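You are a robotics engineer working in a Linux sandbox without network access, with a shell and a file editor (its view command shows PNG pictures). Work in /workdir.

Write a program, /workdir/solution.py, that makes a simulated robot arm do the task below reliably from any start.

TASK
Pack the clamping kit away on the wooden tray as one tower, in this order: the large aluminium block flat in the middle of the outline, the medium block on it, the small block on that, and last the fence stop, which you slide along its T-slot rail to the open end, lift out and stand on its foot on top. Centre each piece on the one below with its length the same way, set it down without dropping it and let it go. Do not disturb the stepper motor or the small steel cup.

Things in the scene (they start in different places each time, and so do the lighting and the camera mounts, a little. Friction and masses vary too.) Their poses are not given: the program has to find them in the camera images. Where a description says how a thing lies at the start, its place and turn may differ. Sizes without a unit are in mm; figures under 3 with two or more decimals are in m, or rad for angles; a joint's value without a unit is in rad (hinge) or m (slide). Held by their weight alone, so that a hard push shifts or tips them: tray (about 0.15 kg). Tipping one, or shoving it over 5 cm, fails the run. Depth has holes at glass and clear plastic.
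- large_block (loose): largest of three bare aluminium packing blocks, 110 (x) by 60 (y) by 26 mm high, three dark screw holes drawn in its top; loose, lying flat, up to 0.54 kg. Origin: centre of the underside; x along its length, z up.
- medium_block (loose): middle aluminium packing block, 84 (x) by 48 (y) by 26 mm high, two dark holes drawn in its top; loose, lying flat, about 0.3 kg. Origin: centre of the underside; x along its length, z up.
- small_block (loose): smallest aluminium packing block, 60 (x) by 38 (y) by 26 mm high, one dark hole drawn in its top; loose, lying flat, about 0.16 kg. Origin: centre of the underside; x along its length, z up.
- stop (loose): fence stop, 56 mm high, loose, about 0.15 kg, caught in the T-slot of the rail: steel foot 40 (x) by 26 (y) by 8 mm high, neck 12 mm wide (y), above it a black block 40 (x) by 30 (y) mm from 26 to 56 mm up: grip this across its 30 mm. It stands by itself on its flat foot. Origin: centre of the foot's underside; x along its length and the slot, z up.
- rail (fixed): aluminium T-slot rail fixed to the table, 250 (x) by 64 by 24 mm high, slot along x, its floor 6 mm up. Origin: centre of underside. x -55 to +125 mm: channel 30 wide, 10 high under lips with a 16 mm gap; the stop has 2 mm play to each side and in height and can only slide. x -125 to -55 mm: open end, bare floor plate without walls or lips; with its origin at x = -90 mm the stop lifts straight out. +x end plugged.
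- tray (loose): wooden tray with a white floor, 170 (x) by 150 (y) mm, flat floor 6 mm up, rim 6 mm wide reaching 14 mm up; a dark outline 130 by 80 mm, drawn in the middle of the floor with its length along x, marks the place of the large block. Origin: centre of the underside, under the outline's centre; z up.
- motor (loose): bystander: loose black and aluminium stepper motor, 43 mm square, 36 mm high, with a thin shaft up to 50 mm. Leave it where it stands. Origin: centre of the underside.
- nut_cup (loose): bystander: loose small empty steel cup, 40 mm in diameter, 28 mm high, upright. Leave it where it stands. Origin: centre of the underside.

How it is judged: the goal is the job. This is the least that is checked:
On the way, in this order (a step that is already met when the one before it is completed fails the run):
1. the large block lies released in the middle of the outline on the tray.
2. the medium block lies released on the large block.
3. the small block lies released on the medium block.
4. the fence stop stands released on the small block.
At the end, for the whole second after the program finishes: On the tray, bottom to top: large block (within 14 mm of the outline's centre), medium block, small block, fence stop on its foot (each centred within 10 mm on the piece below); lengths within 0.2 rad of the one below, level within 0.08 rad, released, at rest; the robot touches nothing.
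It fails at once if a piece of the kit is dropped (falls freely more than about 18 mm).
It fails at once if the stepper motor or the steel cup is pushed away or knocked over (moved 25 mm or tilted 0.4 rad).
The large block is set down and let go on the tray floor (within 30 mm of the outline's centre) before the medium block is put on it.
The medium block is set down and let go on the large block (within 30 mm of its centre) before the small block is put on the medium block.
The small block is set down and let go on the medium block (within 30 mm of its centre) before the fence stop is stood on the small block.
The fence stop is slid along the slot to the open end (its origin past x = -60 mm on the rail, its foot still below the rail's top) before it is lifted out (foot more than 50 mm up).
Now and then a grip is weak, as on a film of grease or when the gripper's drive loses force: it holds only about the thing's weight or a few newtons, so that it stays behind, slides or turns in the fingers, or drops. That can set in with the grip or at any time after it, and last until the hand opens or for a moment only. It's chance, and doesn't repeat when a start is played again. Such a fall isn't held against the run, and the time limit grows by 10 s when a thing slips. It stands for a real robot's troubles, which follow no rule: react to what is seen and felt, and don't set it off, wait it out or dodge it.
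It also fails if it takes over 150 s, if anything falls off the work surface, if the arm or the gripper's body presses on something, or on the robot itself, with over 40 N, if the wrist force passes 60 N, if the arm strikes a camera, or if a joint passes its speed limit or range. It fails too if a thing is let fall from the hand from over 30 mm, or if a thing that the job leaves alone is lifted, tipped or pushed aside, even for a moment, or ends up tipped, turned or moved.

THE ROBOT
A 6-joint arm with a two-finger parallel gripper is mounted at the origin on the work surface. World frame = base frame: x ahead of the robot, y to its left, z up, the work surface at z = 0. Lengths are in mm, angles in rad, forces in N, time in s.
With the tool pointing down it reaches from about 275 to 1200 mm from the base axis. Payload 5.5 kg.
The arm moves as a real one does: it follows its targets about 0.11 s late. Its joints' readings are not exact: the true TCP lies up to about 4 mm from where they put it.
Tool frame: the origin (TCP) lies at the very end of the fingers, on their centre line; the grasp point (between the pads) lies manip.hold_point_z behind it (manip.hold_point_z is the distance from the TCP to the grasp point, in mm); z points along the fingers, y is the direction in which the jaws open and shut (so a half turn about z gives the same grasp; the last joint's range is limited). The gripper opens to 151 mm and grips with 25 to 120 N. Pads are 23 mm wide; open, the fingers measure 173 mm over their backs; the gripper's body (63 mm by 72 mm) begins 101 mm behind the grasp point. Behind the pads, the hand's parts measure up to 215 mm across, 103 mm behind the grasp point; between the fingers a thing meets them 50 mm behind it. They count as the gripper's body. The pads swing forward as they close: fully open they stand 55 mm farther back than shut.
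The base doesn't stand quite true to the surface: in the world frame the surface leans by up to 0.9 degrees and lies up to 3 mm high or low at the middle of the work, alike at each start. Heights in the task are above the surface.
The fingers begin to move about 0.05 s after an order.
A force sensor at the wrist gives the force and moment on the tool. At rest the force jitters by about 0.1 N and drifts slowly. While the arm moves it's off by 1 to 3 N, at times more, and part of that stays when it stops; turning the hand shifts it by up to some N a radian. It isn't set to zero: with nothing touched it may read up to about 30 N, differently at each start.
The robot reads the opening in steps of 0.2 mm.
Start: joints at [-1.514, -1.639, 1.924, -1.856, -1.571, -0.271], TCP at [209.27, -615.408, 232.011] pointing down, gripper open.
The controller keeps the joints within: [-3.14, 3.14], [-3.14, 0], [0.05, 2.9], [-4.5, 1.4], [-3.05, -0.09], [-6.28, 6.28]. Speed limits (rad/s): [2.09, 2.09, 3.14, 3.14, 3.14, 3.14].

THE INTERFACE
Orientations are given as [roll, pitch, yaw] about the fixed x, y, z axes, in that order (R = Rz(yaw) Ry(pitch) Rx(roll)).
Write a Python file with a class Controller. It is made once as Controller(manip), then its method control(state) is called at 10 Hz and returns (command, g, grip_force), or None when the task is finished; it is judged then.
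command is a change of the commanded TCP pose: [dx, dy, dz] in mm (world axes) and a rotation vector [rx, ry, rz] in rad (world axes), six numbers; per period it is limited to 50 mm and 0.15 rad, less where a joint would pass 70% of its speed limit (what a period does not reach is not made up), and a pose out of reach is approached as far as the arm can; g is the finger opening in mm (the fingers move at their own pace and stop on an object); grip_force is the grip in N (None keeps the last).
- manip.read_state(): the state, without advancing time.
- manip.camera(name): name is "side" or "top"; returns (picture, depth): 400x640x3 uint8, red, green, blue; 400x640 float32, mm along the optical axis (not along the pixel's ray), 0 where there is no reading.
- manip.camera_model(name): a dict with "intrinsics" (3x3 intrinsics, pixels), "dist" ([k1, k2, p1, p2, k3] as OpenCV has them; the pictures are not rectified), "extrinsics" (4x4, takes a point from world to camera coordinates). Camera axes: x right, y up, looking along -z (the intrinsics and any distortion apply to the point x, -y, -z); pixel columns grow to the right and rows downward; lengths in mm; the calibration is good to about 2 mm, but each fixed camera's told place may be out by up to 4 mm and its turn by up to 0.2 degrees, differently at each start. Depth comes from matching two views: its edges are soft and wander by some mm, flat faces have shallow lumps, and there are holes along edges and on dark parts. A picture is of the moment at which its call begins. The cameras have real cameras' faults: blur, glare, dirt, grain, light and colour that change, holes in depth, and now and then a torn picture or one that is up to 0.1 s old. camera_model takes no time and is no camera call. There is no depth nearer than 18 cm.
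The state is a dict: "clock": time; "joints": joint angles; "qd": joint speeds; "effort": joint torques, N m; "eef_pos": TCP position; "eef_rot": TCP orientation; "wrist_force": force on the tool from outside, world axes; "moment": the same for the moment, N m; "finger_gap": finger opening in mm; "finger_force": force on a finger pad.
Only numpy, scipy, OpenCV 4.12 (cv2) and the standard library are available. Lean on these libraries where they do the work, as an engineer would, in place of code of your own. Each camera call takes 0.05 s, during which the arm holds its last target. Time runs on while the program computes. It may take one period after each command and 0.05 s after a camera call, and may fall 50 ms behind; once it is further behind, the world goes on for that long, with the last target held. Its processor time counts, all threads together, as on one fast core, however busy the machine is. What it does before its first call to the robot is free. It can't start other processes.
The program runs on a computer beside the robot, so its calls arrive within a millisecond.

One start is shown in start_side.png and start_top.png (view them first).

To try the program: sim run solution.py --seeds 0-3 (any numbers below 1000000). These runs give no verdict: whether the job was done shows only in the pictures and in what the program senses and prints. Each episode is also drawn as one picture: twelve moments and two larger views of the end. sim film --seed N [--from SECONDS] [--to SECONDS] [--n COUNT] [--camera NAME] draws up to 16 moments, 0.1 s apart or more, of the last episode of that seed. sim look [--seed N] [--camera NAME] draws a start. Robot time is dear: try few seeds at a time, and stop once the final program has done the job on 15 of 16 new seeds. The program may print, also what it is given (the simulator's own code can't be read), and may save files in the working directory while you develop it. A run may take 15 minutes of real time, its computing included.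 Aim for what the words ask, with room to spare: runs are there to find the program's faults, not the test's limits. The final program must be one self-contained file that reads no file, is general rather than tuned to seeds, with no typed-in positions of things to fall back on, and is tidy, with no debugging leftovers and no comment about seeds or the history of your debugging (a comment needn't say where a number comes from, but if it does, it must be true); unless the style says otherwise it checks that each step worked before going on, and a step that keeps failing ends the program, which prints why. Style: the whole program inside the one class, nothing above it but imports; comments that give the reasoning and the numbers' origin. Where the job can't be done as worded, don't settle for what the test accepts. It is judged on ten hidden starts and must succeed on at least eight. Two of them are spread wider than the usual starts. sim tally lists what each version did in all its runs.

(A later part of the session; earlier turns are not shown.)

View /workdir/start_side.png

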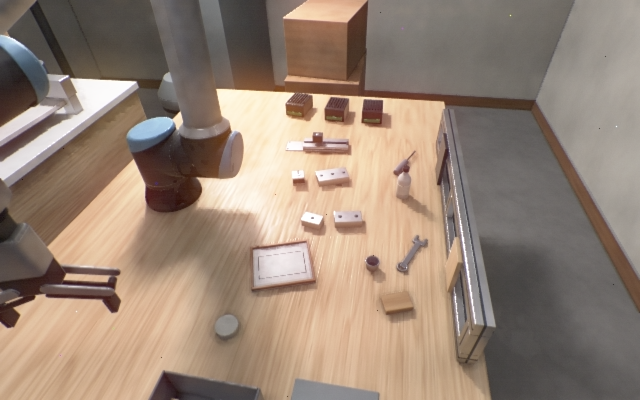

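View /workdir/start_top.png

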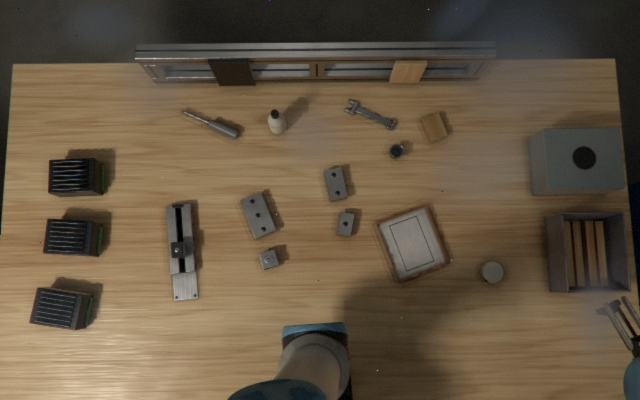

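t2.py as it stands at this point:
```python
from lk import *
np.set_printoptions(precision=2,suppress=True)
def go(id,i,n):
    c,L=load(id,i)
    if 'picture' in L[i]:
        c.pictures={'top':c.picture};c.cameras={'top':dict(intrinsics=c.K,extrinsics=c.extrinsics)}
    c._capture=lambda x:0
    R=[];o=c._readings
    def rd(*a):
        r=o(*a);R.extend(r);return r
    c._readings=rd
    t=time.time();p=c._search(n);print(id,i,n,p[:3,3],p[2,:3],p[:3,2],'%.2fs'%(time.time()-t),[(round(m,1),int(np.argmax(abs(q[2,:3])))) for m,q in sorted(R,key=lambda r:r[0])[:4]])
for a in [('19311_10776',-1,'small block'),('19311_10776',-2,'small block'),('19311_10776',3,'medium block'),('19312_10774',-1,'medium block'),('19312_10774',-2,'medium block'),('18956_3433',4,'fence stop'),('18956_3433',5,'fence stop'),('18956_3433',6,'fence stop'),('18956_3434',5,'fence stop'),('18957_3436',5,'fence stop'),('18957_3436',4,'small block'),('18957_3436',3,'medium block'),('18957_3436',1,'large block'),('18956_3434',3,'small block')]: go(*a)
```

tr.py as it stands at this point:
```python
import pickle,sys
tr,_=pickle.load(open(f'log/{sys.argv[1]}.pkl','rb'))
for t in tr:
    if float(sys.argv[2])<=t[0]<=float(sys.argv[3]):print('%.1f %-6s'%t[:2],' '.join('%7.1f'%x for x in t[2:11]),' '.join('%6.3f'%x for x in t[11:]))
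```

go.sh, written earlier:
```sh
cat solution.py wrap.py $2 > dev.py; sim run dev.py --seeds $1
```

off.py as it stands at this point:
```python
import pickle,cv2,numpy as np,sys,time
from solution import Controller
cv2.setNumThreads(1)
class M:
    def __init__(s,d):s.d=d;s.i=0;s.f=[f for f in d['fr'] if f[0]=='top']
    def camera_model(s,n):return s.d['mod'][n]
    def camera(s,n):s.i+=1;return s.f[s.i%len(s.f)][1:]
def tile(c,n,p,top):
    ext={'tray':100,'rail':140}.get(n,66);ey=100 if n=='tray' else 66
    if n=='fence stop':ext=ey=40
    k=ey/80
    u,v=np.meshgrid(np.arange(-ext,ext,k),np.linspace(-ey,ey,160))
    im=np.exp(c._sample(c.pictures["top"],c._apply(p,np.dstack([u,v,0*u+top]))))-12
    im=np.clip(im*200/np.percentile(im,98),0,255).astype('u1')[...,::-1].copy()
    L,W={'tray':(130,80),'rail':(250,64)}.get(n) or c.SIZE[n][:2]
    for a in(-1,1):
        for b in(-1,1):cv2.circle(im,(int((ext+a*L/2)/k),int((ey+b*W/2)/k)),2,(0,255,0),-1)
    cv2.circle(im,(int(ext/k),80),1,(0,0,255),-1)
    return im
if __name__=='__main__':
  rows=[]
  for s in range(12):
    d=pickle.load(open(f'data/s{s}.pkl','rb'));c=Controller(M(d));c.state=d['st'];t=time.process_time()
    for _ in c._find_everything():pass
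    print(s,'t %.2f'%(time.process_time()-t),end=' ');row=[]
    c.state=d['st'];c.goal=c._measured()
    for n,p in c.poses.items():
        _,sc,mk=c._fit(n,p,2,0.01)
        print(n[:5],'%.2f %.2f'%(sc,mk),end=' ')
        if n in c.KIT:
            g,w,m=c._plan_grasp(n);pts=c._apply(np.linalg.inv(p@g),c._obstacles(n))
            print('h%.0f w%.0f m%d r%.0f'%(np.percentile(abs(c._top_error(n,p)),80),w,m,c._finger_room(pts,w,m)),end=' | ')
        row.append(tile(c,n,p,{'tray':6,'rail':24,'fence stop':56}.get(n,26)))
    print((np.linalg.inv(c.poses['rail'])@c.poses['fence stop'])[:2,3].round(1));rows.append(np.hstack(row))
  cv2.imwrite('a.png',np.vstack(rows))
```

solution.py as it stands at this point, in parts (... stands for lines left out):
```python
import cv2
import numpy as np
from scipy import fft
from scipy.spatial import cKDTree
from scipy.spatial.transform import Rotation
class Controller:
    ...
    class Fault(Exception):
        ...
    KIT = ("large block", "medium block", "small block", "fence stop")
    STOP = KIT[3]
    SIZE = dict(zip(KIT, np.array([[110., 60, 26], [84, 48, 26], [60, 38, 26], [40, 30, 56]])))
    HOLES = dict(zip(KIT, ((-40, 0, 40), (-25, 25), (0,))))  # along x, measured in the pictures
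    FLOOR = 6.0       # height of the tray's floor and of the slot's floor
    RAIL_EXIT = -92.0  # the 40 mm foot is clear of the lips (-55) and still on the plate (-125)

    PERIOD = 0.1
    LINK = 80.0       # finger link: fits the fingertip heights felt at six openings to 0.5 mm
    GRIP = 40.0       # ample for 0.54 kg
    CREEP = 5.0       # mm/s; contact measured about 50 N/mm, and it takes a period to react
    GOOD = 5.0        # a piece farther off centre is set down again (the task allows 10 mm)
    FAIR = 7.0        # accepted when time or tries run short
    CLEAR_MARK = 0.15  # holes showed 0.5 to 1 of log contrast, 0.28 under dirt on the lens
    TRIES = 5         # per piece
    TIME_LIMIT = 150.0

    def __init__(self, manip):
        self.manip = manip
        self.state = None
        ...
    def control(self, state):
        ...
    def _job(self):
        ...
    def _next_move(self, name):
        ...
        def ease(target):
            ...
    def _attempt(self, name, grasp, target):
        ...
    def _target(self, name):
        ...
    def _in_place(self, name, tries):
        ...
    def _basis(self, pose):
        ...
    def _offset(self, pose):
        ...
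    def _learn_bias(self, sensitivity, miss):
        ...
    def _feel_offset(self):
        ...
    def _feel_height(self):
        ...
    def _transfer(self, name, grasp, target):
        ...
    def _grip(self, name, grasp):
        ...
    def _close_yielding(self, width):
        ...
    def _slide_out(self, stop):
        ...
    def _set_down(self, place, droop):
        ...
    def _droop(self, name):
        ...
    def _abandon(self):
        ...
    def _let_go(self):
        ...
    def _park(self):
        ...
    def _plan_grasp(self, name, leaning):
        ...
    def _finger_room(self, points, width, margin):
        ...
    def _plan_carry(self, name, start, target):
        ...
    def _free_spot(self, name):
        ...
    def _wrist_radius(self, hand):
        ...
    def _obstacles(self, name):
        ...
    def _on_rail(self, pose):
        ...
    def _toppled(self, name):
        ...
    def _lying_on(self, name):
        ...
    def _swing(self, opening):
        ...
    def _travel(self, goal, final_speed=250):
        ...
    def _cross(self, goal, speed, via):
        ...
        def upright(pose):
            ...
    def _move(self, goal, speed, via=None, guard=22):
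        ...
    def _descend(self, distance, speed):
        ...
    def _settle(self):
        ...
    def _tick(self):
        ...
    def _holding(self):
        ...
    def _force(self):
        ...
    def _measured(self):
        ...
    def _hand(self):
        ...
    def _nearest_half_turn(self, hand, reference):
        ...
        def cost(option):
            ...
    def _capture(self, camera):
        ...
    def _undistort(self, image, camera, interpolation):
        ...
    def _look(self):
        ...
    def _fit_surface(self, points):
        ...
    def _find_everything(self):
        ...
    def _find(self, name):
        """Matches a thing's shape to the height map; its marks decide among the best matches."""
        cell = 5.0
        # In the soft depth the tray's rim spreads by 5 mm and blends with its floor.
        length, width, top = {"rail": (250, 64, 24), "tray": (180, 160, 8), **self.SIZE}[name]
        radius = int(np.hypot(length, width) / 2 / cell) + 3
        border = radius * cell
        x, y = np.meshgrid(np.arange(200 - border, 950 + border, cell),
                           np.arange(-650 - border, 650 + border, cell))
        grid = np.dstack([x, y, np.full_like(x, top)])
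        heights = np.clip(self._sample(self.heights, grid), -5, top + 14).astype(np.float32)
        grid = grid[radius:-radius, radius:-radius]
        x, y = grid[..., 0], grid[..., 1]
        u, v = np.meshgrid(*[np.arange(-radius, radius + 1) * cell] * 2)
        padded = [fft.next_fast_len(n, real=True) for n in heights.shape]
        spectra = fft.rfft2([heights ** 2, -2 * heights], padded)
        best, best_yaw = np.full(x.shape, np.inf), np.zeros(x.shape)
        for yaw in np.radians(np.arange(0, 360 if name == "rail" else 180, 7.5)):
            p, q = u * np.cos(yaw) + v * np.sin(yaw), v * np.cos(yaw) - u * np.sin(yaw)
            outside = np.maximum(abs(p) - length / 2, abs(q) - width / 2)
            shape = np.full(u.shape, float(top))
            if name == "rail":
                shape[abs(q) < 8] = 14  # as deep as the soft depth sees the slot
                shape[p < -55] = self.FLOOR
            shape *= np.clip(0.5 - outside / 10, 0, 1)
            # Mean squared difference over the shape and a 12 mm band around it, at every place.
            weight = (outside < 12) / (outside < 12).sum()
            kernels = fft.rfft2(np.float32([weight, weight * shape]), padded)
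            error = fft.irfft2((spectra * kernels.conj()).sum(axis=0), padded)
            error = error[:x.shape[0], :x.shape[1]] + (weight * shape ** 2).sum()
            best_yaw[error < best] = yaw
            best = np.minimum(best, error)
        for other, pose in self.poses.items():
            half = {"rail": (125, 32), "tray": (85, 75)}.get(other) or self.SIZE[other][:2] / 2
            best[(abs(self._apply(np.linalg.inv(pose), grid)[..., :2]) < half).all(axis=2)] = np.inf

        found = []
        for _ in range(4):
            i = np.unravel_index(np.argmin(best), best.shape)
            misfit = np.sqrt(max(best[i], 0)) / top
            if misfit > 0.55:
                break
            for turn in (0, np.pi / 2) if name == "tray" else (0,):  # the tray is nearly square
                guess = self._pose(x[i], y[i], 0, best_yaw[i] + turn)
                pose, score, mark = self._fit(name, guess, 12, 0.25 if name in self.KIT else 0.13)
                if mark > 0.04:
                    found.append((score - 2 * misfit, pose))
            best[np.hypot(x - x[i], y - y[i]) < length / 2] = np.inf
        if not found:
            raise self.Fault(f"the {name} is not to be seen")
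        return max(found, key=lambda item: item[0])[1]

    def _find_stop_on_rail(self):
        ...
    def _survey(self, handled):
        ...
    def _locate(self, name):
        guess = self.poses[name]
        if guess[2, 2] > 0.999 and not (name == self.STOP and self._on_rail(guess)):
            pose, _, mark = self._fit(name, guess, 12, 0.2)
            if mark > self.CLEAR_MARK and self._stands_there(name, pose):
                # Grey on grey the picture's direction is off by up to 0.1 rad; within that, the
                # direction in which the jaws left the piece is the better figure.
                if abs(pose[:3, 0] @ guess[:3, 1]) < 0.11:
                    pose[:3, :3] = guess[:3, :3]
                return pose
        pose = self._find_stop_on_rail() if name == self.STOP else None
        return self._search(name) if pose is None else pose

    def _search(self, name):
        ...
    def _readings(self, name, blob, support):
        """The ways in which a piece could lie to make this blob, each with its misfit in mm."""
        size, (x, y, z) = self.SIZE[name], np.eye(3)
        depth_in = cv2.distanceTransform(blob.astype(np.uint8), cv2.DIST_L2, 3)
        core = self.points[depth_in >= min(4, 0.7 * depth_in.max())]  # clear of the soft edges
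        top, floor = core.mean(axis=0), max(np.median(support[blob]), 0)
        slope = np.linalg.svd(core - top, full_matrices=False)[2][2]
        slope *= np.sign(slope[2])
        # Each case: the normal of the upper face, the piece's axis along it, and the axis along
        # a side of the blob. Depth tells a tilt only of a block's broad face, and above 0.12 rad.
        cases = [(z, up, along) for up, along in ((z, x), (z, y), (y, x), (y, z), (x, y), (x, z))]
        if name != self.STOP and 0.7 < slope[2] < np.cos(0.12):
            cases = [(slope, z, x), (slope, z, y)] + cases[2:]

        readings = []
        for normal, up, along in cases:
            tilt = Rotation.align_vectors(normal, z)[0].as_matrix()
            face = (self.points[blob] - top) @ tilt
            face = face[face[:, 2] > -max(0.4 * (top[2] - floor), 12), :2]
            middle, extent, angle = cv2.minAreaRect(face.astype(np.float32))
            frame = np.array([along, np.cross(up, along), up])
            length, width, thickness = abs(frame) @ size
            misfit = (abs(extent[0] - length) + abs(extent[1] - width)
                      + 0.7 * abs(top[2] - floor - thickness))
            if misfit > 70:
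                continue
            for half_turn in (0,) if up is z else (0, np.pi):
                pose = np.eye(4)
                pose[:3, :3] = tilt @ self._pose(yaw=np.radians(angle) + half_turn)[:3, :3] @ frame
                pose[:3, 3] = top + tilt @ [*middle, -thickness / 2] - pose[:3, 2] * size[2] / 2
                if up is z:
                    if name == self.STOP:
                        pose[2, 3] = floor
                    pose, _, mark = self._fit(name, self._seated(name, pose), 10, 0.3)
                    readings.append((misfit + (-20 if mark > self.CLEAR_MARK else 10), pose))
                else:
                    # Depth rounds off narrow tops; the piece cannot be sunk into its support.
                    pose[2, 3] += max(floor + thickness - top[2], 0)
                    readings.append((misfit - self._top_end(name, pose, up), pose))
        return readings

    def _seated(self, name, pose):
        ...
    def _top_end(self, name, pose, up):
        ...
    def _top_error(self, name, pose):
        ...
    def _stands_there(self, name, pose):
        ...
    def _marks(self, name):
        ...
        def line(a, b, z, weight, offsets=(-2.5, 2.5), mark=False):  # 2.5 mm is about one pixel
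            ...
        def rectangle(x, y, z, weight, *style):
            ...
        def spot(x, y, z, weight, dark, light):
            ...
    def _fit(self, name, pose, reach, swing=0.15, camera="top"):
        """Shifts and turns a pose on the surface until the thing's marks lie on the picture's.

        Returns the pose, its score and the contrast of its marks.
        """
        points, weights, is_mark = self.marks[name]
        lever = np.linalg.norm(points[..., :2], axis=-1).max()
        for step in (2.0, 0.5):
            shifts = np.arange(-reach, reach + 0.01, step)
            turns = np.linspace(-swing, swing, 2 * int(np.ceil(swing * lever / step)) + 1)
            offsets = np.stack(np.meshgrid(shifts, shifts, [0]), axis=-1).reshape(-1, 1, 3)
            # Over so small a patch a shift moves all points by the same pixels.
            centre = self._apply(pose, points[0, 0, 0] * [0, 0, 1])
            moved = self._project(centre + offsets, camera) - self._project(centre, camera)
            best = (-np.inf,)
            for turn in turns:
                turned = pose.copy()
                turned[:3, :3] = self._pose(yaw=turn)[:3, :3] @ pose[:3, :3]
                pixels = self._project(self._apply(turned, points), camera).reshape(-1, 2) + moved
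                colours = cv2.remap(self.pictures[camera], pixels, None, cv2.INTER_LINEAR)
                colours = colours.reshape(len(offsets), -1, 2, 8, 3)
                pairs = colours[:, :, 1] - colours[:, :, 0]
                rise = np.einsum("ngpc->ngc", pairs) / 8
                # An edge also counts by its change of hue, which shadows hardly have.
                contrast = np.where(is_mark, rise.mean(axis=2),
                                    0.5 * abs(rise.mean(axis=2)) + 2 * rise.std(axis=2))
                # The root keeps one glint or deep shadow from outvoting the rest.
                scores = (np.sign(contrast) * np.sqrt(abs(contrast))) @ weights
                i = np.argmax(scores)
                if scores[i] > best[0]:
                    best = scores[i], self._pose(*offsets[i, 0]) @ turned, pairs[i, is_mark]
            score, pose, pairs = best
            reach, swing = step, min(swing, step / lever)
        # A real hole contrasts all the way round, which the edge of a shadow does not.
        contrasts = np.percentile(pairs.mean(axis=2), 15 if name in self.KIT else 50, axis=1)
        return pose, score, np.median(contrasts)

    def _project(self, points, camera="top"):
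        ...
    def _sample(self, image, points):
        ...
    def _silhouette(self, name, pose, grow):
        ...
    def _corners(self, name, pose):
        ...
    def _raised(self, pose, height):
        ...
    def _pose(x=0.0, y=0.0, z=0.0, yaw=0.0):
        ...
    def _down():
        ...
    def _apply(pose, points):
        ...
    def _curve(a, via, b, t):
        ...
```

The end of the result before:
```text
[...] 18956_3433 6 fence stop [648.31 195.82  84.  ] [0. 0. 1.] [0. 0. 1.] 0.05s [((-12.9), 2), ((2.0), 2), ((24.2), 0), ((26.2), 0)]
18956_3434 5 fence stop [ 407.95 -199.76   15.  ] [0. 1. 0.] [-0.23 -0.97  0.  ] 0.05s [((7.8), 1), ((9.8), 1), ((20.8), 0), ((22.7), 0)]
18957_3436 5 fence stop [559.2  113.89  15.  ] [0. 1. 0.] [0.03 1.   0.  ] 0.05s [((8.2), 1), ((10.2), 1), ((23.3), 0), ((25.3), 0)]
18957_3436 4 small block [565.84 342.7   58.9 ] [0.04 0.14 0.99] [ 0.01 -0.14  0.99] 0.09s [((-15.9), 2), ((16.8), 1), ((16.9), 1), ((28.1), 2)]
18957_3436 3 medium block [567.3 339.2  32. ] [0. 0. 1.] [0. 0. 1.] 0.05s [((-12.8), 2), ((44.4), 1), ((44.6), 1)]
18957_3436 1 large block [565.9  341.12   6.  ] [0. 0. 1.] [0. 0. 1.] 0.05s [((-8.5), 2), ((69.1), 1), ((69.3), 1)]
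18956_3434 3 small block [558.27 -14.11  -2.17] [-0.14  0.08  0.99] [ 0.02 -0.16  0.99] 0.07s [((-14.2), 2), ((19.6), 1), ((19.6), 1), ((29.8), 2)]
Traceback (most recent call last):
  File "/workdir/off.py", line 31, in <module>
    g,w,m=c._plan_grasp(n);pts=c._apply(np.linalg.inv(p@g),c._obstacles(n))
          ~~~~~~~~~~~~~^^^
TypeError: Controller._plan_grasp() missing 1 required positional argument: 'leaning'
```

```bash
cd /workdir; python3 - <<'E'
s=open('solution.py').read()
def rep(a,b,n=1):
    global s
    assert s.count(a)>=1,a
    s=s.replace(a,b)
rep('''        # A real hole contrasts all the way round, which the edge of a shadow does not.
        contrasts = np.percentile(pairs.mean(axis=2), 15 if name in self.KIT else 50, axis=1)
        return pose, score, np.median(contrasts)
''','''        if name not in self.KIT:
            return pose, score, np.median(pairs.mean(axis=(1, 2)))
        # Real holes contrast all the way round, which the edge of a shadow does not.
        return pose, score, np.percentile(pairs.mean(axis=2), 15)
''')
rep("Depth tells a tilt only of a block's broad face, and above 0.12 rad.","Depth tells a tilt only of a block's broad face, and only one of\n        # more than 9 mm across its width.")
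rep("np.cos(0.12)","np.cos(9 / size[1])")
open('solution.py','w').write(s)
o=open('off.py').read()
o=o.replace("g,w,m=c._plan_grasp(n);","G=c._plan_grasp(n,False);g,w,m=G['hand'],G['width'],G['margin'];")
open('off.py','w').write(o)
E
python3 off.py | cut -c1-210; python3 t2.py | sed 's/np.float..//g'
```

```text
0 t 1.19 rail 0.76 0.93 tray 0.51 0.19 large 0.80 0.81 h3 w60 m13 r46 | mediu 0.46 0.14 h2 w48 m13 r17 | small 0.62 0.48 h3 w38 m13 r49 | fence 0.70 0.64 h3 w30 m13 r50 | [55.2 -0.5]
1 t 0.96 rail 0.72 0.99 tray 0.47 0.14 large 0.72 0.61 h5 w60 m13 r10 | mediu 0.70 0.62 h2 w48 m13 r27 | small 0.69 0.49 h4 w38 m13 r31 | fence 0.73 0.72 h6 w30 m13 r50 | [-2.7 -0.2]
2 t 1.45 rail 0.83 1.25 tray 0.58 0.19 large 0.78 0.80 h3 w60 m13 r31 | mediu 0.77 0.81 h4 w48 m13 r19 | small 0.81 0.83 h3 w38 m13 r40 | fence 0.78 0.89 h5 w30 m13 r50 | [37.5 -0.5]
3 t 1.46 rail 0.77 0.99 tray 0.48 0.17 large 0.80 0.81 h4 w60 m13 r50 | mediu 0.75 0.63 h4 w48 m13 r50 | small 0.72 0.67 h2 w38 m13 r33 | fence 0.74 0.82 h5 w30 m13 r50 | [ 2.4 -0.4]
4 t 1.91 rail 0.76 1.03 tray 0.53 0.20 large 0.72 0.64 h3 w60 m13 r40 | mediu 0.77 0.72 h4 w48 m13 r50 | small 0.75 0.63 h4 w38 m13 r16 | fence 0.75 0.61 h4 w30 m13 r50 | [29.  -0.6]
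5 t 1.00 rail 0.72 0.98 tray 0.45 0.15 large 0.69 0.55 h3 w60 m13 r50 | mediu 0.73 0.58 h3 w48 m13 r19 | small 0.68 0.57 h4 w38 m13 r50 | fence 0.68 0.68 h4 w30 m13 r50 | [59.7 -0.7]
6 t 1.21 rail 0.82 1.21 tray 0.52 0.18 large 0.80 0.76 h3 w60 m13 r18 | mediu 0.86 0.83 h3 w48 m13 r31 | small 0.82 0.80 h3 w38 m13 r42 | fence 0.79 0.77 h3 w30 m13 r50 | [2.2 0.1]
7 t 2.06 rail 0.85 1.34 tray 0.52 0.19 large 0.79 0.83 h3 w60 m13 r50 | mediu 0.75 0.64 h4 w48 m13 r19 | small 0.77 0.62 h3 w38 m13 r34 | fence 0.78 0.87 h6 w30 m13 r50 | [25.4  0.3]
8 t 1.88 rail 0.82 1.08 tray 0.56 0.22 large 0.85 0.92 h3 w60 m13 r50 | mediu 0.80 0.68 h3 w48 m13 r50 | small 0.87 0.94 h2 w38 m13 r40 | fence 0.77 0.78 h2 w30 m13 r50 | [25.5  0.6]
9 t 2.17 rail 0.71 0.86 tray 0.50 0.20 large 0.73 0.72 h3 w60 m13 r50 | mediu 0.67 0.64 h5 w48 m13 r30 | small 0.65 0.56 h3 w38 m13 r23 | fence 0.70 0.70 h7 w30 m13 r50 | [23. -1.]
10 t 1.66 rail 0.83 1.22 tray 0.47 0.18 large 0.75 0.62 h3 w60 m13 r14 | mediu 0.76 0.65 h4 w48 m13 r50 | small 0.76 0.82 h6 w38 m13 r19 | fence 0.72 0.72 h4 w30 m13 r50 | [55.5 -0.5]
11 t 2.01 rail 0.63 0.71 tray 0.46 0.18 large 0.59 0.37 h5 w60 m13 r20 | mediu 0.59 0.44 h3 w48 m13 r50 | small 0.61 0.50 h5 w38 m13 r34 | fence 0.57 0.60 h10 w30 m13 r50 | [35.9  0.2]
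19311_10776 -1 small block [655.84  28.78  20.2 ] [0. 1. 0.] [ 0.03 -1.    0.  ] 0.06s [((6.6), 1), ((6.6), 1), ((24.0), 2), ((42.4), 0)]
19311_10776 -2 small block [653.27  27.36  20.14] [0. 1. 0.] [ 0.03 -1.    0.  ] 0.05s [((4.2), 1), ((4.2), 1), ((30.9), 2), ((39.4), 0)]
19311_10776 3 medium block [ 648.43 -296.34   30.01] [0. 0. 1.] [0. 0. 1.] 0.05s [((-17.1), 2), ((37.4), 1), ((37.6), 1)]
19312_10774 -1 medium block [478.89 165.93  22.66] [-0.03  0.65  0.76] [ 0.24 -0.61  0.76] 0.03s [((-4.2), 2), ((9.9), 1), ((9.9), 1)]
19312_10774 -2 medium block [477.92 179.22  30.5 ] [0. 1. 0.] [ 0.35 -0.94  0.  ] 0.03s [((5.8), 1), ((5.8), 1), ((27.5), 2), ((66.4), 0)]
18956_3433 4 fence stop [575.78  78.86  15.35] [0. 1. 0.] [0.33 0.94 0.  ] 0.05s [((5.5), 1), ((7.3), 1), ((22.6), 0), ((24.2), 0)]
18956_3433 5 fence stop [499.97  45.62  15.  ] [0. 1. 0.] [ 0.96 -0.27  0.  ] 0.05s [((11.6), 1), ((13.5), 1), ((25.9), 0), ((27.8), 0)]
18956_3433 6 fence stop [648.31 195.82  84.  ] [0. 0. 1.] [0. 0. 1.] 0.05s [((-12.9), 2), ((2.0), 2), ((24.2), 0), ((26.2), 0)]
18956_3434 5 fence stop [ 407.95 -199.76   15.  ] [0. 1. 0.] [-0.23 -0.97  0.  ] 0.05s [((7.8), 1), ((9.8), 1), ((20.8), 0), ((22.7), 0)]
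18957_3436 5 fence stop [559.2  113.89  15.  ] [0. 1. 0.] [0.03 1.   0.  ] 0.04s [((8.2), 1), ((10.2), 1), ((23.3), 0), ((25.3), 0)]
18957_3436 4 small block [566.12 338.55  58.  ] [0. 0. 1.] [0. 0. 1.] 0.09s [((-14.4), 2), ((16.8), 1), ((16.9), 1), ((29.6), 2)]
18957_3436 3 medium block [567.3 339.2  32. ] [0. 0. 1.] [0. 0. 1.] 0.04s [((-12.8), 2), ((44.4), 1), ((44.6), 1)]
18957_3436 1 large block [565.9  341.12   6.  ] [0. 0. 1.] [0. 0. 1.] 0.05s [((-8.5), 2), ((69.1), 1), ((69.3), 1)]
18956_3434 3 small block [558.25 -18.23   0.  ] [0. 0. 1.] [0. 0. 1.] 0.05s [((-12.0), 2), ((19.6), 1), ((19.6), 1), ((32.0), 2)]
```

```bash
cd /workdir; python3 - <<'E'
s=open('solution.py').read()
def rep(a,b,n=1):
    global s
    assert s.count(a)>=1,a
    s=s.replace(a,b)
rep("                    readings.append((misfit + (-20 if mark > self.CLEAR_MARK else 10), pose))\n","""                    misfit += abs(self._top_error(name, pose)).mean()
                    readings.append((misfit + (-12 if mark > self.CLEAR_MARK else 2), pose))
""")
rep("CLEAR_MARK = 0.15  # holes showed 0.5 to 1 of log contrast, 0.28 under dirt on the lens","CLEAR_MARK = 0.12  # holes measured 0.4 to 0.9 in log contrast, 0.14 under dirt on the lens")
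rep("""                pose, score, mark = self._fit(name, guess, 12, 0.25 if name in self.KIT else 0.13)
                if mark > 0.04:
""","""                pose, score, _ = self._fit(name, guess, 12, 0.25 if name in self.KIT else 0.13)
                if score > 0.25:  # true fits measured 0.45 and more
""")
rep("""            if mark > self.CLEAR_MARK and self._stands_there(name, pose):
""","""            # Where glare or dirt hides the marks, the height alone must fit all the better.
            if (mark > self.CLEAR_MARK and self._stands_there(name, pose)
                    or abs(self._top_error(name, pose)).mean() < 5):
""")
rep("0.7 < slope[2] <","0.8 < slope[2] <")
rep("""        # more than 9 mm across its width.""","""        # more than 9 mm across its width; a slope above 0.65 rad is a narrow top's rounding.""")
open('solution.py','w').write(s)
E
python3 off.py | cut -c1-60 | head -3; python3 t2.py | sed 's/np.float..//g' | cut -c1-200;  sh go.sh 8-9 e3.py
```

```text
0 t 1.28 rail 0.76 0.93 tray 0.51 0.19 large 0.80 0.81 h3 w6
1 t 1.00 rail 0.72 0.99 tray 0.47 0.14 large 0.72 0.61 h5 w6
2 t 1.18 rail 0.83 1.25 tray 0.58 0.19 large 0.78 0.80 h3 w6
19311_10776 -1 small block [655.84  28.78  20.2 ] [0. 1. 0.] [ 0.03 -1.    0.  ] 0.05s [((6.6), 1), ((6.6), 1), ((40.8), 2), ((42.4), 0)]
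19311_10776 -2 small block [653.27  27.36  20.14] [0. 1. 0.] [ 0.03 -1.    0.  ] 0.04s [((4.2), 1), ((4.2), 1), ((39.4), 0), ((39.4), 0)]
19311_10776 3 medium block [ 648.43 -296.34   30.01] [0. 0. 1.] [0. 0. 1.] 0.04s [((-7.1), 2), ((37.4), 1), ((37.6), 1)]
19312_10774 -1 medium block [477.27 178.27  30.64] [0. 1. 0.] [ 0.35 -0.94  0.  ] 0.03s [((9.9), 1), ((9.9), 1), ((48.0), 2)]
19312_10774 -2 medium block [477.92 179.22  30.5 ] [0. 1. 0.] [ 0.35 -0.94  0.  ] 0.03s [((5.8), 1), ((5.8), 1), ((48.9), 2), ((66.4), 0)]
18956_3433 4 fence stop [575.78  78.86  15.35] [0. 1. 0.] [0.33 0.94 0.  ] 0.04s [((5.5), 1), ((7.3), 1), ((22.6), 0), ((24.2), 0)]
18956_3433 5 fence stop [499.97  45.62  15.  ] [0. 1. 0.] [ 0.96 -0.27  0.  ] 0.08s [((11.6), 1), ((13.5), 1), ((25.9), 0), ((27.8), 0)]
18956_3433 6 fence stop [648.31 195.82  84.  ] [0. 0. 1.] [0. 0. 1.] 0.04s [((-0.3), 2), ((18.9), 2), ((24.2), 0), ((26.2), 0)]
18956_3434 5 fence stop [ 407.95 -199.76   15.  ] [0. 1. 0.] [-0.23 -0.97  0.  ] 0.05s [((7.8), 1), ((9.8), 1), ((20.8), 0), ((22.7), 0)]
18957_3436 5 fence stop [559.2  113.89  15.  ] [0. 1. 0.] [0.03 1.   0.  ] 0.03s [((8.2), 1), ((10.2), 1), ((23.3), 0), ((25.3), 0)]
18957_3436 4 small block [566.12 338.55  58.  ] [0. 0. 1.] [0. 0. 1.] 0.07s [((-5.3), 2), ((16.8), 1), ((16.9), 1), ((47.1), 2)]
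18957_3436 3 medium block [567.3 339.2  32. ] [0. 0. 1.] [0. 0. 1.] 0.04s [((-3.6), 2), ((44.4), 1), ((44.6), 1)]
18957_3436 1 large block [565.9  341.12   6.  ] [0. 0. 1.] [0. 0. 1.] 0.05s [((0.9), 2), ((69.1), 1), ((69.3), 1)]
18956_3434 3 small block [558.25 -18.23   0.  ] [0. 0. 1.] [0. 0. 1.] 0.05s [((-0.9), 2), ((19.6), 1), ((19.6), 1), ((47.0), 2)]
seed 8: stopped at 126.43 s: the program stopped with an error, or used up its computing time (126.43 s, 1.63 s of it while the program computed)
  peaks (forces smoothed over 0.04 s; joint_speed as a share of its limit): {'wrist_N': 13.78, 'joint_speed': 0.66}
  printed:
    Traceback (most recent call last):
      File "/workdir/dev.py", line 1063, in control
        r=super().control(st)
      File "/workdir/dev.py", line 1015, in control
        r=super().control(st)
      File "/workdir/dev.py", line 72, in control
        next(self.job)
        ~~~~^^^^^^^^^^
      File "/workdir/dev.py", line 100, in _job
        yield from self._attempt(*self._next_move(name))
      File "/workdir/dev.py", line 130, in _attempt
        yield from self._survey(name)
      File "/workdir/dev.py", line 1041, in _survey
        yield from super()._survey(h,*a)
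      File "/workdir/dev.py", line 744, in _survey
        self._look()
        ~~~~~~~~~~^^
      File "/workdir/dev.py", line 1025, in _look
        if s.SAVE: pickle.dump((s.tr,s.looks),open(f'log/{s.id}.pkl','wb'))
                   ~~~~~~~~~~~^^^^^^^^^^^^^^^^^^^^^^^^^^^^^^^^^^^^^^^^^^^^^
    OSError: [Errno 27] File too large
    18.2 bias [-0.5  0.  -0.1 -1.9  0.1 -0.3] 3.0080184448487586
    20.5 LOW finger force 24.275521337985992 carry
    large block: it slipped out of the fingers; looking again
    24.0    seen large block [ 187.8 -193.3   -6. ] yaw -0.554 bias [-0.5  0.  -0.1 -1.9  0.1 -0.3]
    32.8 large block w60 m13 r13 gap 58.6 yield [0. 0.] contact dz 0.4 F 5.3 peak 9.9
    36.7    seen large block [-0.1  1.   0. ] yaw 0.000 bias [-0.5  0.  -0.1 -1.9  0.1 -0.3]
    44.6 DROP medium block [ 625.2 -299.2   70.9]
    44.7 LOW finger force 0.0 carry
    medium block: it slipped out of the fingers; looking again
    47.4 SEARCH medium block [ 716.1 -312.9    8.9] [0.0, 0.0, 1.0]
    47.4    top dir [0. 0. 1.]
    48.1    seen medium block [-119.2   -5.3  -23.1] yaw -0.046 bias [-0.6 -0.3  0.4 -1.5  0.4 -1.3]
    55.2 medium block w48 m13 r13 gap 46.6 yield [0. 0.] contact dz 8.8 F 4.4 peak 9.4
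    58.8    seen medium block [ 3.5 -0.1  0. ] yaw 0.000 bias [-0.6 -0.3  0.4 -1.5  0.4 -1.3]
    58.8 laying [650.  -0.  19.] [-0.1  1.   0. ]
    70.7 small block w60 m13 r13 gap 58.8 yield [0. 0.] contact dz 3.7 F 4.8 peak 9.4
    75.6 SEARCH small block [656.4   2.   20.1] [0.0, 1.0, 0.0]
    75.6    top dir [-0.1  1.   0. ]
    76.3    seen small block [ 31.  312.4 -37.9] yaw -0.234 bias [-0.6 -3.8 -0.4 -1.5  0.3 -1.2]
    76.3 toppled -> [ 593.5 -305.5   58. ] 1.0 13 19619_15629
    91.6 small block w60 m13 r13 gap 58.6 yield [0. 0.] contact dz 2.6 F 5.6 peak 9.0
    96.2    seen small block [-3.  -0.3  0. ] yaw 0.000 bias [-4.2 -5.7  3.6 -1.  -1.2 -1.9]
    107.5 slide maxF [0.8 0.8 6.2] moved [-116.   -0.   29.]
    111.9 DROP fence stop [ 580.4 -298.5  145.5]
    112.0 LOW finger force 0.0 carry
    fence stop: it slipped out of the fingers; looking again
    114.7 SEARCH fence stop [ 580.4 -296.5   84. ] [0.0, 0.0, 1.0]
    114.7    top dir [0. 0. 1.]
    115.5    seen fence stop [11.  -7.9  0. ] yaw 0.142 bias [-4.2 -5.7  3.6 -1.  -1.2 -1.9]
    123.0 fence stop w30 m13 r13 gap 28.4 yield [0. 0.] contact dz 0.3 F 2.1 peak 7.3
seed 9: stopped at 103.37 s: the program stopped with an error, or used up its computing time (103.37 s, 1.07 s of it while the program computed)
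  peaks (forces smoothed over 0.04 s; joint_speed as a share of its limit): {'wrist_N': 13.28, 'joint_speed': 0.59}
  printed:
    Traceback (most recent call last):
      File "/workdir/dev.py", line 1063, in control
        r=super().control(st)
      File "/workdir/dev.py", line 1015, in control
        r=super().control(st)
      File "/workdir/dev.py", line 72, in control
        next(self.job)
        ~~~~^^^^^^^^^^
      File "/workdir/dev.py", line 100, in _job
        yield from self._attempt(*self._next_move(name))
      File "/workdir/dev.py", line 130, in _attempt
        yield from self._survey(name)
      File "/workdir/dev.py", line 1041, in _survey
        yield from super()._survey(h,*a)
      File "/workdir/dev.py", line 744, in _survey
        self._look()
        ~~~~~~~~~~^^
      File "/workdir/dev.py", line 1025, in _look
        if s.SAVE: pickle.dump((s.tr,s.looks),open(f'log/{s.id}.pkl','wb'))
                   ~~~~~~~~~~~^^^^^^^^^^^^^^^^^^^^^^^^^^^^^^^^^^^^^^^^^^^^^
    OSError: [Errno 27] File too large
    15.9 bias [-7.7  0.1  0.8 -1.8  0.   0.2] 8.193778757955187
    23.3 large block w60 m13 r13 gap 58.6 yield [0. 0.] contact dz 0.8 F 4.0 peak 6.3
    26.7    seen large block [-0.9  3.5  0. ] yaw 0.000 bias [-7.7  0.1  0.8 -1.8  0.   0.2]
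    31.4 LOW finger force 18.365991711616516 carry
    medium block: the grip lost its force; looking again
    36.1    seen medium block [ 158.3 -183.5  -32. ] yaw 0.980 bias [-7.  -0.2  2.6 -3.4  0.7 -3.4]
    42.8 DROP medium block [465.1 199.4  69.5]
    42.9 LOW finger force 0.0 carry
    medium block: it slipped out of the fingers; looking again
    45.3 SEARCH medium block [477.1 180.4  30.4] [0.0, 1.0, 0.0]
    45.3    top dir [ 0.3 -0.9  0. ]
    46.0    seen medium block [ 24.8 -47.   -1.6] yaw 0.007 bias [-7.  -0.2  2.6 -3.4  0.7 -3.4]
    53.3 large block w110 m11 r9 gap 109.0 yield [0. 0.] contact dz 0.6 F 4.7 peak 12.6
    56.4 SEARCH medium block [477.6 180.1  30.5] [0.0, 1.0, 0.0]
    56.4    top dir [ 0.4 -0.9  0. ]
    57.1    seen large block [0. 0. 0.] yaw 0.000 bias [-7.  -0.2  2.6 -3.4  0.7 -3.4]
    57.1 toppled -> [577.7 395.2  24. ] 0.0 13 19619_15631
    61.3 LOW finger force 11.323741972446442 carry
    medium block: the grip lost its force; looking again
    63.4 LOW finger force 11.3144351541996 carry
    66.7 SEARCH medium block [478.2 181.6  30.5] [0.0, 1.0, 0.0]
    66.7    top dir [ 0.4 -0.9  0. ]
    67.4    seen medium block [ 25.5 -40.8  -1.5] yaw 0.079 bias [-7.  -0.2  2.6 -3.4  0.7 -3.4]
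    67.4 toppled -> [577.7 395.2  24. ] 0.0 13 19619_15631
    81.5 medium block w84 m13 r13 gap 83.4 yield [0. 0.] contact dz 1.0 F 3.3 peak 7.6
    84.8 SEARCH medium block [579.7 395.7  24. ] [0.0, 1.0, 0.0]
    84.8    top dir [ 0.4 -0.9  0. ]
    85.5    seen medium block [192.6 126.6  -8. ] yaw 0.066 bias [-7.  -0.2  2.6 -3.4  0.7 -3.4]
    85.5 toppled -> [440.5 212.   32. ] 1.0 13 19619_15631
    99.2 medium block w84 m13 r13 gap 82.7 yield [0. 0.] contact dz 4.3 F 5.9 peak 12.5
seed 8 drawn, picture: /workdir/pics/film_33_8.png
seed 9 drawn, picture: /workdir/pics/film_33_9.png
2 run
```

```bash
cd /workdir; python3 tr.py 19311_10776 19.5 20.8; echo; python3 tr.py 19311_10776 42.9 43.7; echo; python3 tr.py 19312_10774 31 32.4; echo;python3 tr.py 19312_10774 61.2 62.4; sim tally
```

```text
19.6 grip     429.0   -95.4     5.3     1.1    -0.0     3.6    86.0     0.0    48.0  0.071  0.011 -0.025
19.7 grip     429.0   -95.4     5.3     1.2     0.0     3.6    79.6     0.0    48.0  0.062 -0.005 -0.019
19.8 grip     429.0   -95.4     5.3     1.3    -0.0     3.6    63.8     0.0    48.0  0.066  0.004 -0.023
19.9 grip     429.5   -95.6     5.7     0.7     1.5    11.2    58.6    43.2    48.0  0.649  0.135 -0.024
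20.0 grip     429.5   -95.6     5.7     0.9     1.5    10.6    58.6    43.2    48.0  0.665  0.143 -0.022
20.1 carry    429.5   -95.6     5.7     1.5     1.1     9.0    58.6    43.0    48.0  0.447 -0.143 -0.017
20.2 carry    429.0   -95.3     6.1     1.5    -0.3     0.5    59.0    27.9    48.0  0.019 -0.021 -0.011
20.3 carry    428.6   -95.0    10.4     1.3     0.3     0.9    59.0    24.3    48.0  0.178 -0.068 -0.017
20.4 carry    428.8   -95.1    20.2     1.1    -0.7     2.1    59.0    16.4    48.0  0.127 -0.040 -0.024
20.5 carry    429.1   -95.3    32.4     0.2     0.5     4.0    48.3     0.0    48.0  0.058 -0.011 -0.017
20.6 carry    429.4   -95.4    42.8     1.5    -0.0     4.6    48.0     0.0    48.0  0.049 -0.003 -0.026
20.7 carry    429.2   -95.3    49.9     1.1     0.6     3.0    48.0     0.0    48.0  0.077  0.027 -0.023
20.8 carry    429.1   -95.1    60.1     1.1     0.2     2.5    48.0     0.0    48.0  0.060  0.011 -0.023

43.0 carry    662.4   -44.7    72.1     0.5     1.2     1.1    46.4    42.7    36.0  0.123 -0.023 -0.014
43.1 carry    675.1   -66.9    72.2     0.9     1.0     0.9    46.4    42.7    36.0  0.080 -0.001 -0.004
43.2 carry    687.0   -90.5    72.2     0.9     1.2     1.0    46.6    38.6    36.0  0.091 -0.037 -0.015
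43.3 carry    697.7  -115.1    72.3     2.1     0.5     1.3    47.1    22.3    36.0  0.106 -0.078 -0.014
43.4 carry    706.2  -140.7    72.3     2.1    -0.9    -0.3    45.9    48.8    36.0  0.088 -0.113 -0.024
43.5 carry    712.1  -166.9    72.5     2.7    -1.3    -0.2    45.9    48.8    36.0  0.062 -0.147 -0.019
43.6 carry    713.9  -193.1    72.4     2.5     0.3    -0.0    45.9    48.8    36.0  0.029 -0.196 -0.024
43.7 carry    710.7  -218.5    72.6     2.2    -0.9     1.3    45.9    48.8    36.0 -0.051 -0.226 -0.019

31.1 grip     640.7    90.8     6.2    -4.7    -0.4    -3.2    74.1     0.0    74.0  0.059 -0.074 -0.070
31.2 grip     640.7    90.8     6.0    -4.8    -0.5    -3.3    74.1     0.0    36.0  0.061 -0.085 -0.067
31.3 grip     640.8    90.8     6.0    -4.8    -0.5    -3.4    67.6     0.0    36.0  0.057 -0.094 -0.073
31.4 grip     640.8    90.8     6.0    -4.8    -0.7    -3.3    51.6     0.0    36.0  0.047 -0.086 -0.070
31.5 grip     641.2    90.8     6.3    -4.6    -0.6     1.0    46.4    43.6    36.0  0.086 -0.126 -0.078
31.6 grip     641.2    90.8     6.4    -4.7    -0.5     0.9    46.4    43.5    36.0  0.057 -0.119 -0.076
31.7 carry    641.0    90.8     6.2    -4.5    -0.6    -4.0    47.6    14.3    36.0  0.039 -0.246 -0.066
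31.8 carry    640.6    90.8     6.5    -4.7    -0.5    -4.7    47.8     7.6    36.0  0.069 -0.174 -0.074
31.9 carry    640.5    90.8    10.3    -4.8    -0.9    -5.1    47.8     6.9    36.0  0.085 -0.177 -0.064
32.0 carry    640.9    90.9    16.6    -4.8    -0.8    -2.3    47.8     5.7    36.0  0.048  0.045 -0.072
32.1 carry    641.1    90.8    17.6    -4.1    -0.5    -2.8    47.8     5.7    36.0  0.089 -0.284 -0.069
32.2 carry    641.0    90.8    16.9    -4.0    -0.0    -3.1    47.6     7.4    49.6  0.099 -0.345 -0.068
32.3 carry    640.8    90.9    16.6    -4.6    -0.7    -3.7    49.5     0.0    51.6  0.064 -0.076 -0.073
32.4 carry    640.8    90.9    16.5    -4.6    -0.6    -3.5    51.4     0.0    56.6  0.068 -0.088 -0.066

61.2 grip     470.5   170.2    28.3    -4.6    -1.0    -3.2   109.9     0.0   110.0 -1.896 -0.837 -0.064
61.3 grip     470.2   170.9    27.4    -4.8    -1.1    -2.9   109.9     0.0    72.0 -1.897 -0.828 -0.061
61.4 grip     470.2   171.0    27.3    -4.7    -1.1    -3.3   103.7     0.0    72.0 -1.902 -0.844 -0.073
61.5 grip     470.2   171.0    27.2    -4.7    -1.0    -3.2    87.7     0.0    72.0 -1.911 -0.841 -0.079
61.6 grip     470.5   171.2    27.6    -5.9    -1.0     9.0    83.2    43.8    72.0  1.091  0.496  0.203
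61.7 grip     470.6   171.1    27.6    -5.5    -1.7     0.7    82.9    44.7    72.0 -1.300 -0.172  0.261
61.8 carry    470.3   171.0    27.3    -4.2    -1.1    -2.9    83.7    18.0    72.0 -1.792 -1.014 -0.170
61.9 carry    470.0   171.1    28.2    -5.0    -1.6    -4.9    83.7    15.3    72.0 -2.262 -1.060 -0.088
62.0 carry    469.9   171.1    33.9    -5.9    -1.0    -5.2    83.7    14.1    72.0 -2.237 -1.047 -0.074
62.1 carry    470.3   171.0    42.7    -4.4    -1.1    -1.8    83.7    10.6    72.0 -1.840 -0.822 -0.025
62.2 carry    470.5   171.0    44.2    -4.2    -1.8    -1.1    83.4    12.4    72.0 -1.608 -0.809 -0.111
62.3 carry    470.4   171.1    43.1    -4.3    -1.5    -1.4    83.4    15.4    85.4 -1.533 -0.863 -0.157
version 1, cap.py: 2 runs, on seeds 0-1; peak wrist force 0 N, highest fall 0 mm, largest shift of a thing to be left alone 0 mm
version 2, cap.py: 12 runs, on seeds 0-11; peak wrist force 0 N, highest fall 0 mm, largest shift of a thing to be left alone 0 mm
version 3, exp.py: 1 runs, on seeds 0; peak wrist force 61 N, highest fall 0 mm, largest shift of a thing to be left alone 0 mm
version 4, exp.py: 1 runs, on seeds 0; peak wrist force 24 N, highest fall 0 mm, largest shift of a thing to be left alone 0 mm
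version 5, dev.py: 2 runs, on seeds 0-1; peak wrist force 63 N, highest fall 0 mm, largest shift of a thing to be left alone 0 mm
version 6, dev.py: 2 runs, on seeds 0-1; peak wrist force 15 N, highest fall 0 mm, largest shift of a thing to be left alone 0 mm
version 7, dev.py: 1 runs, on seeds 1; peak wrist force 12 N, highest fall 0 mm, largest shift of a thing to be left alone 0 mm
version 8, dev.py: 4 runs, on seeds 1-4; peak wrist force 17 N, highest fall 0 mm, largest shift of a thing to be left alone 0 mm
version 9, dev.py: 1 runs, on seeds 5; peak wrist force 47 N, highest fall 92 mm, largest shift of a thing to be left alone 0 mm
version 10, dev.py: 3 runs, on seeds 5-7; peak wrist force 16 N, highest fall 91 mm, largest shift of a thing to be left alone 0 mm
version 11, dev.py: 2 runs, on seeds 8-9; peak wrist force 61 N, highest fall 18 mm, largest shift of a thing to be left alone 0 mm
version 12, dev.py: 2 runs, on seeds 8-9; peak wrist force 14 N, highest fall 18 mm, largest shift of a thing to be left alone 0 mm
The program as it stands hasn't run.
```

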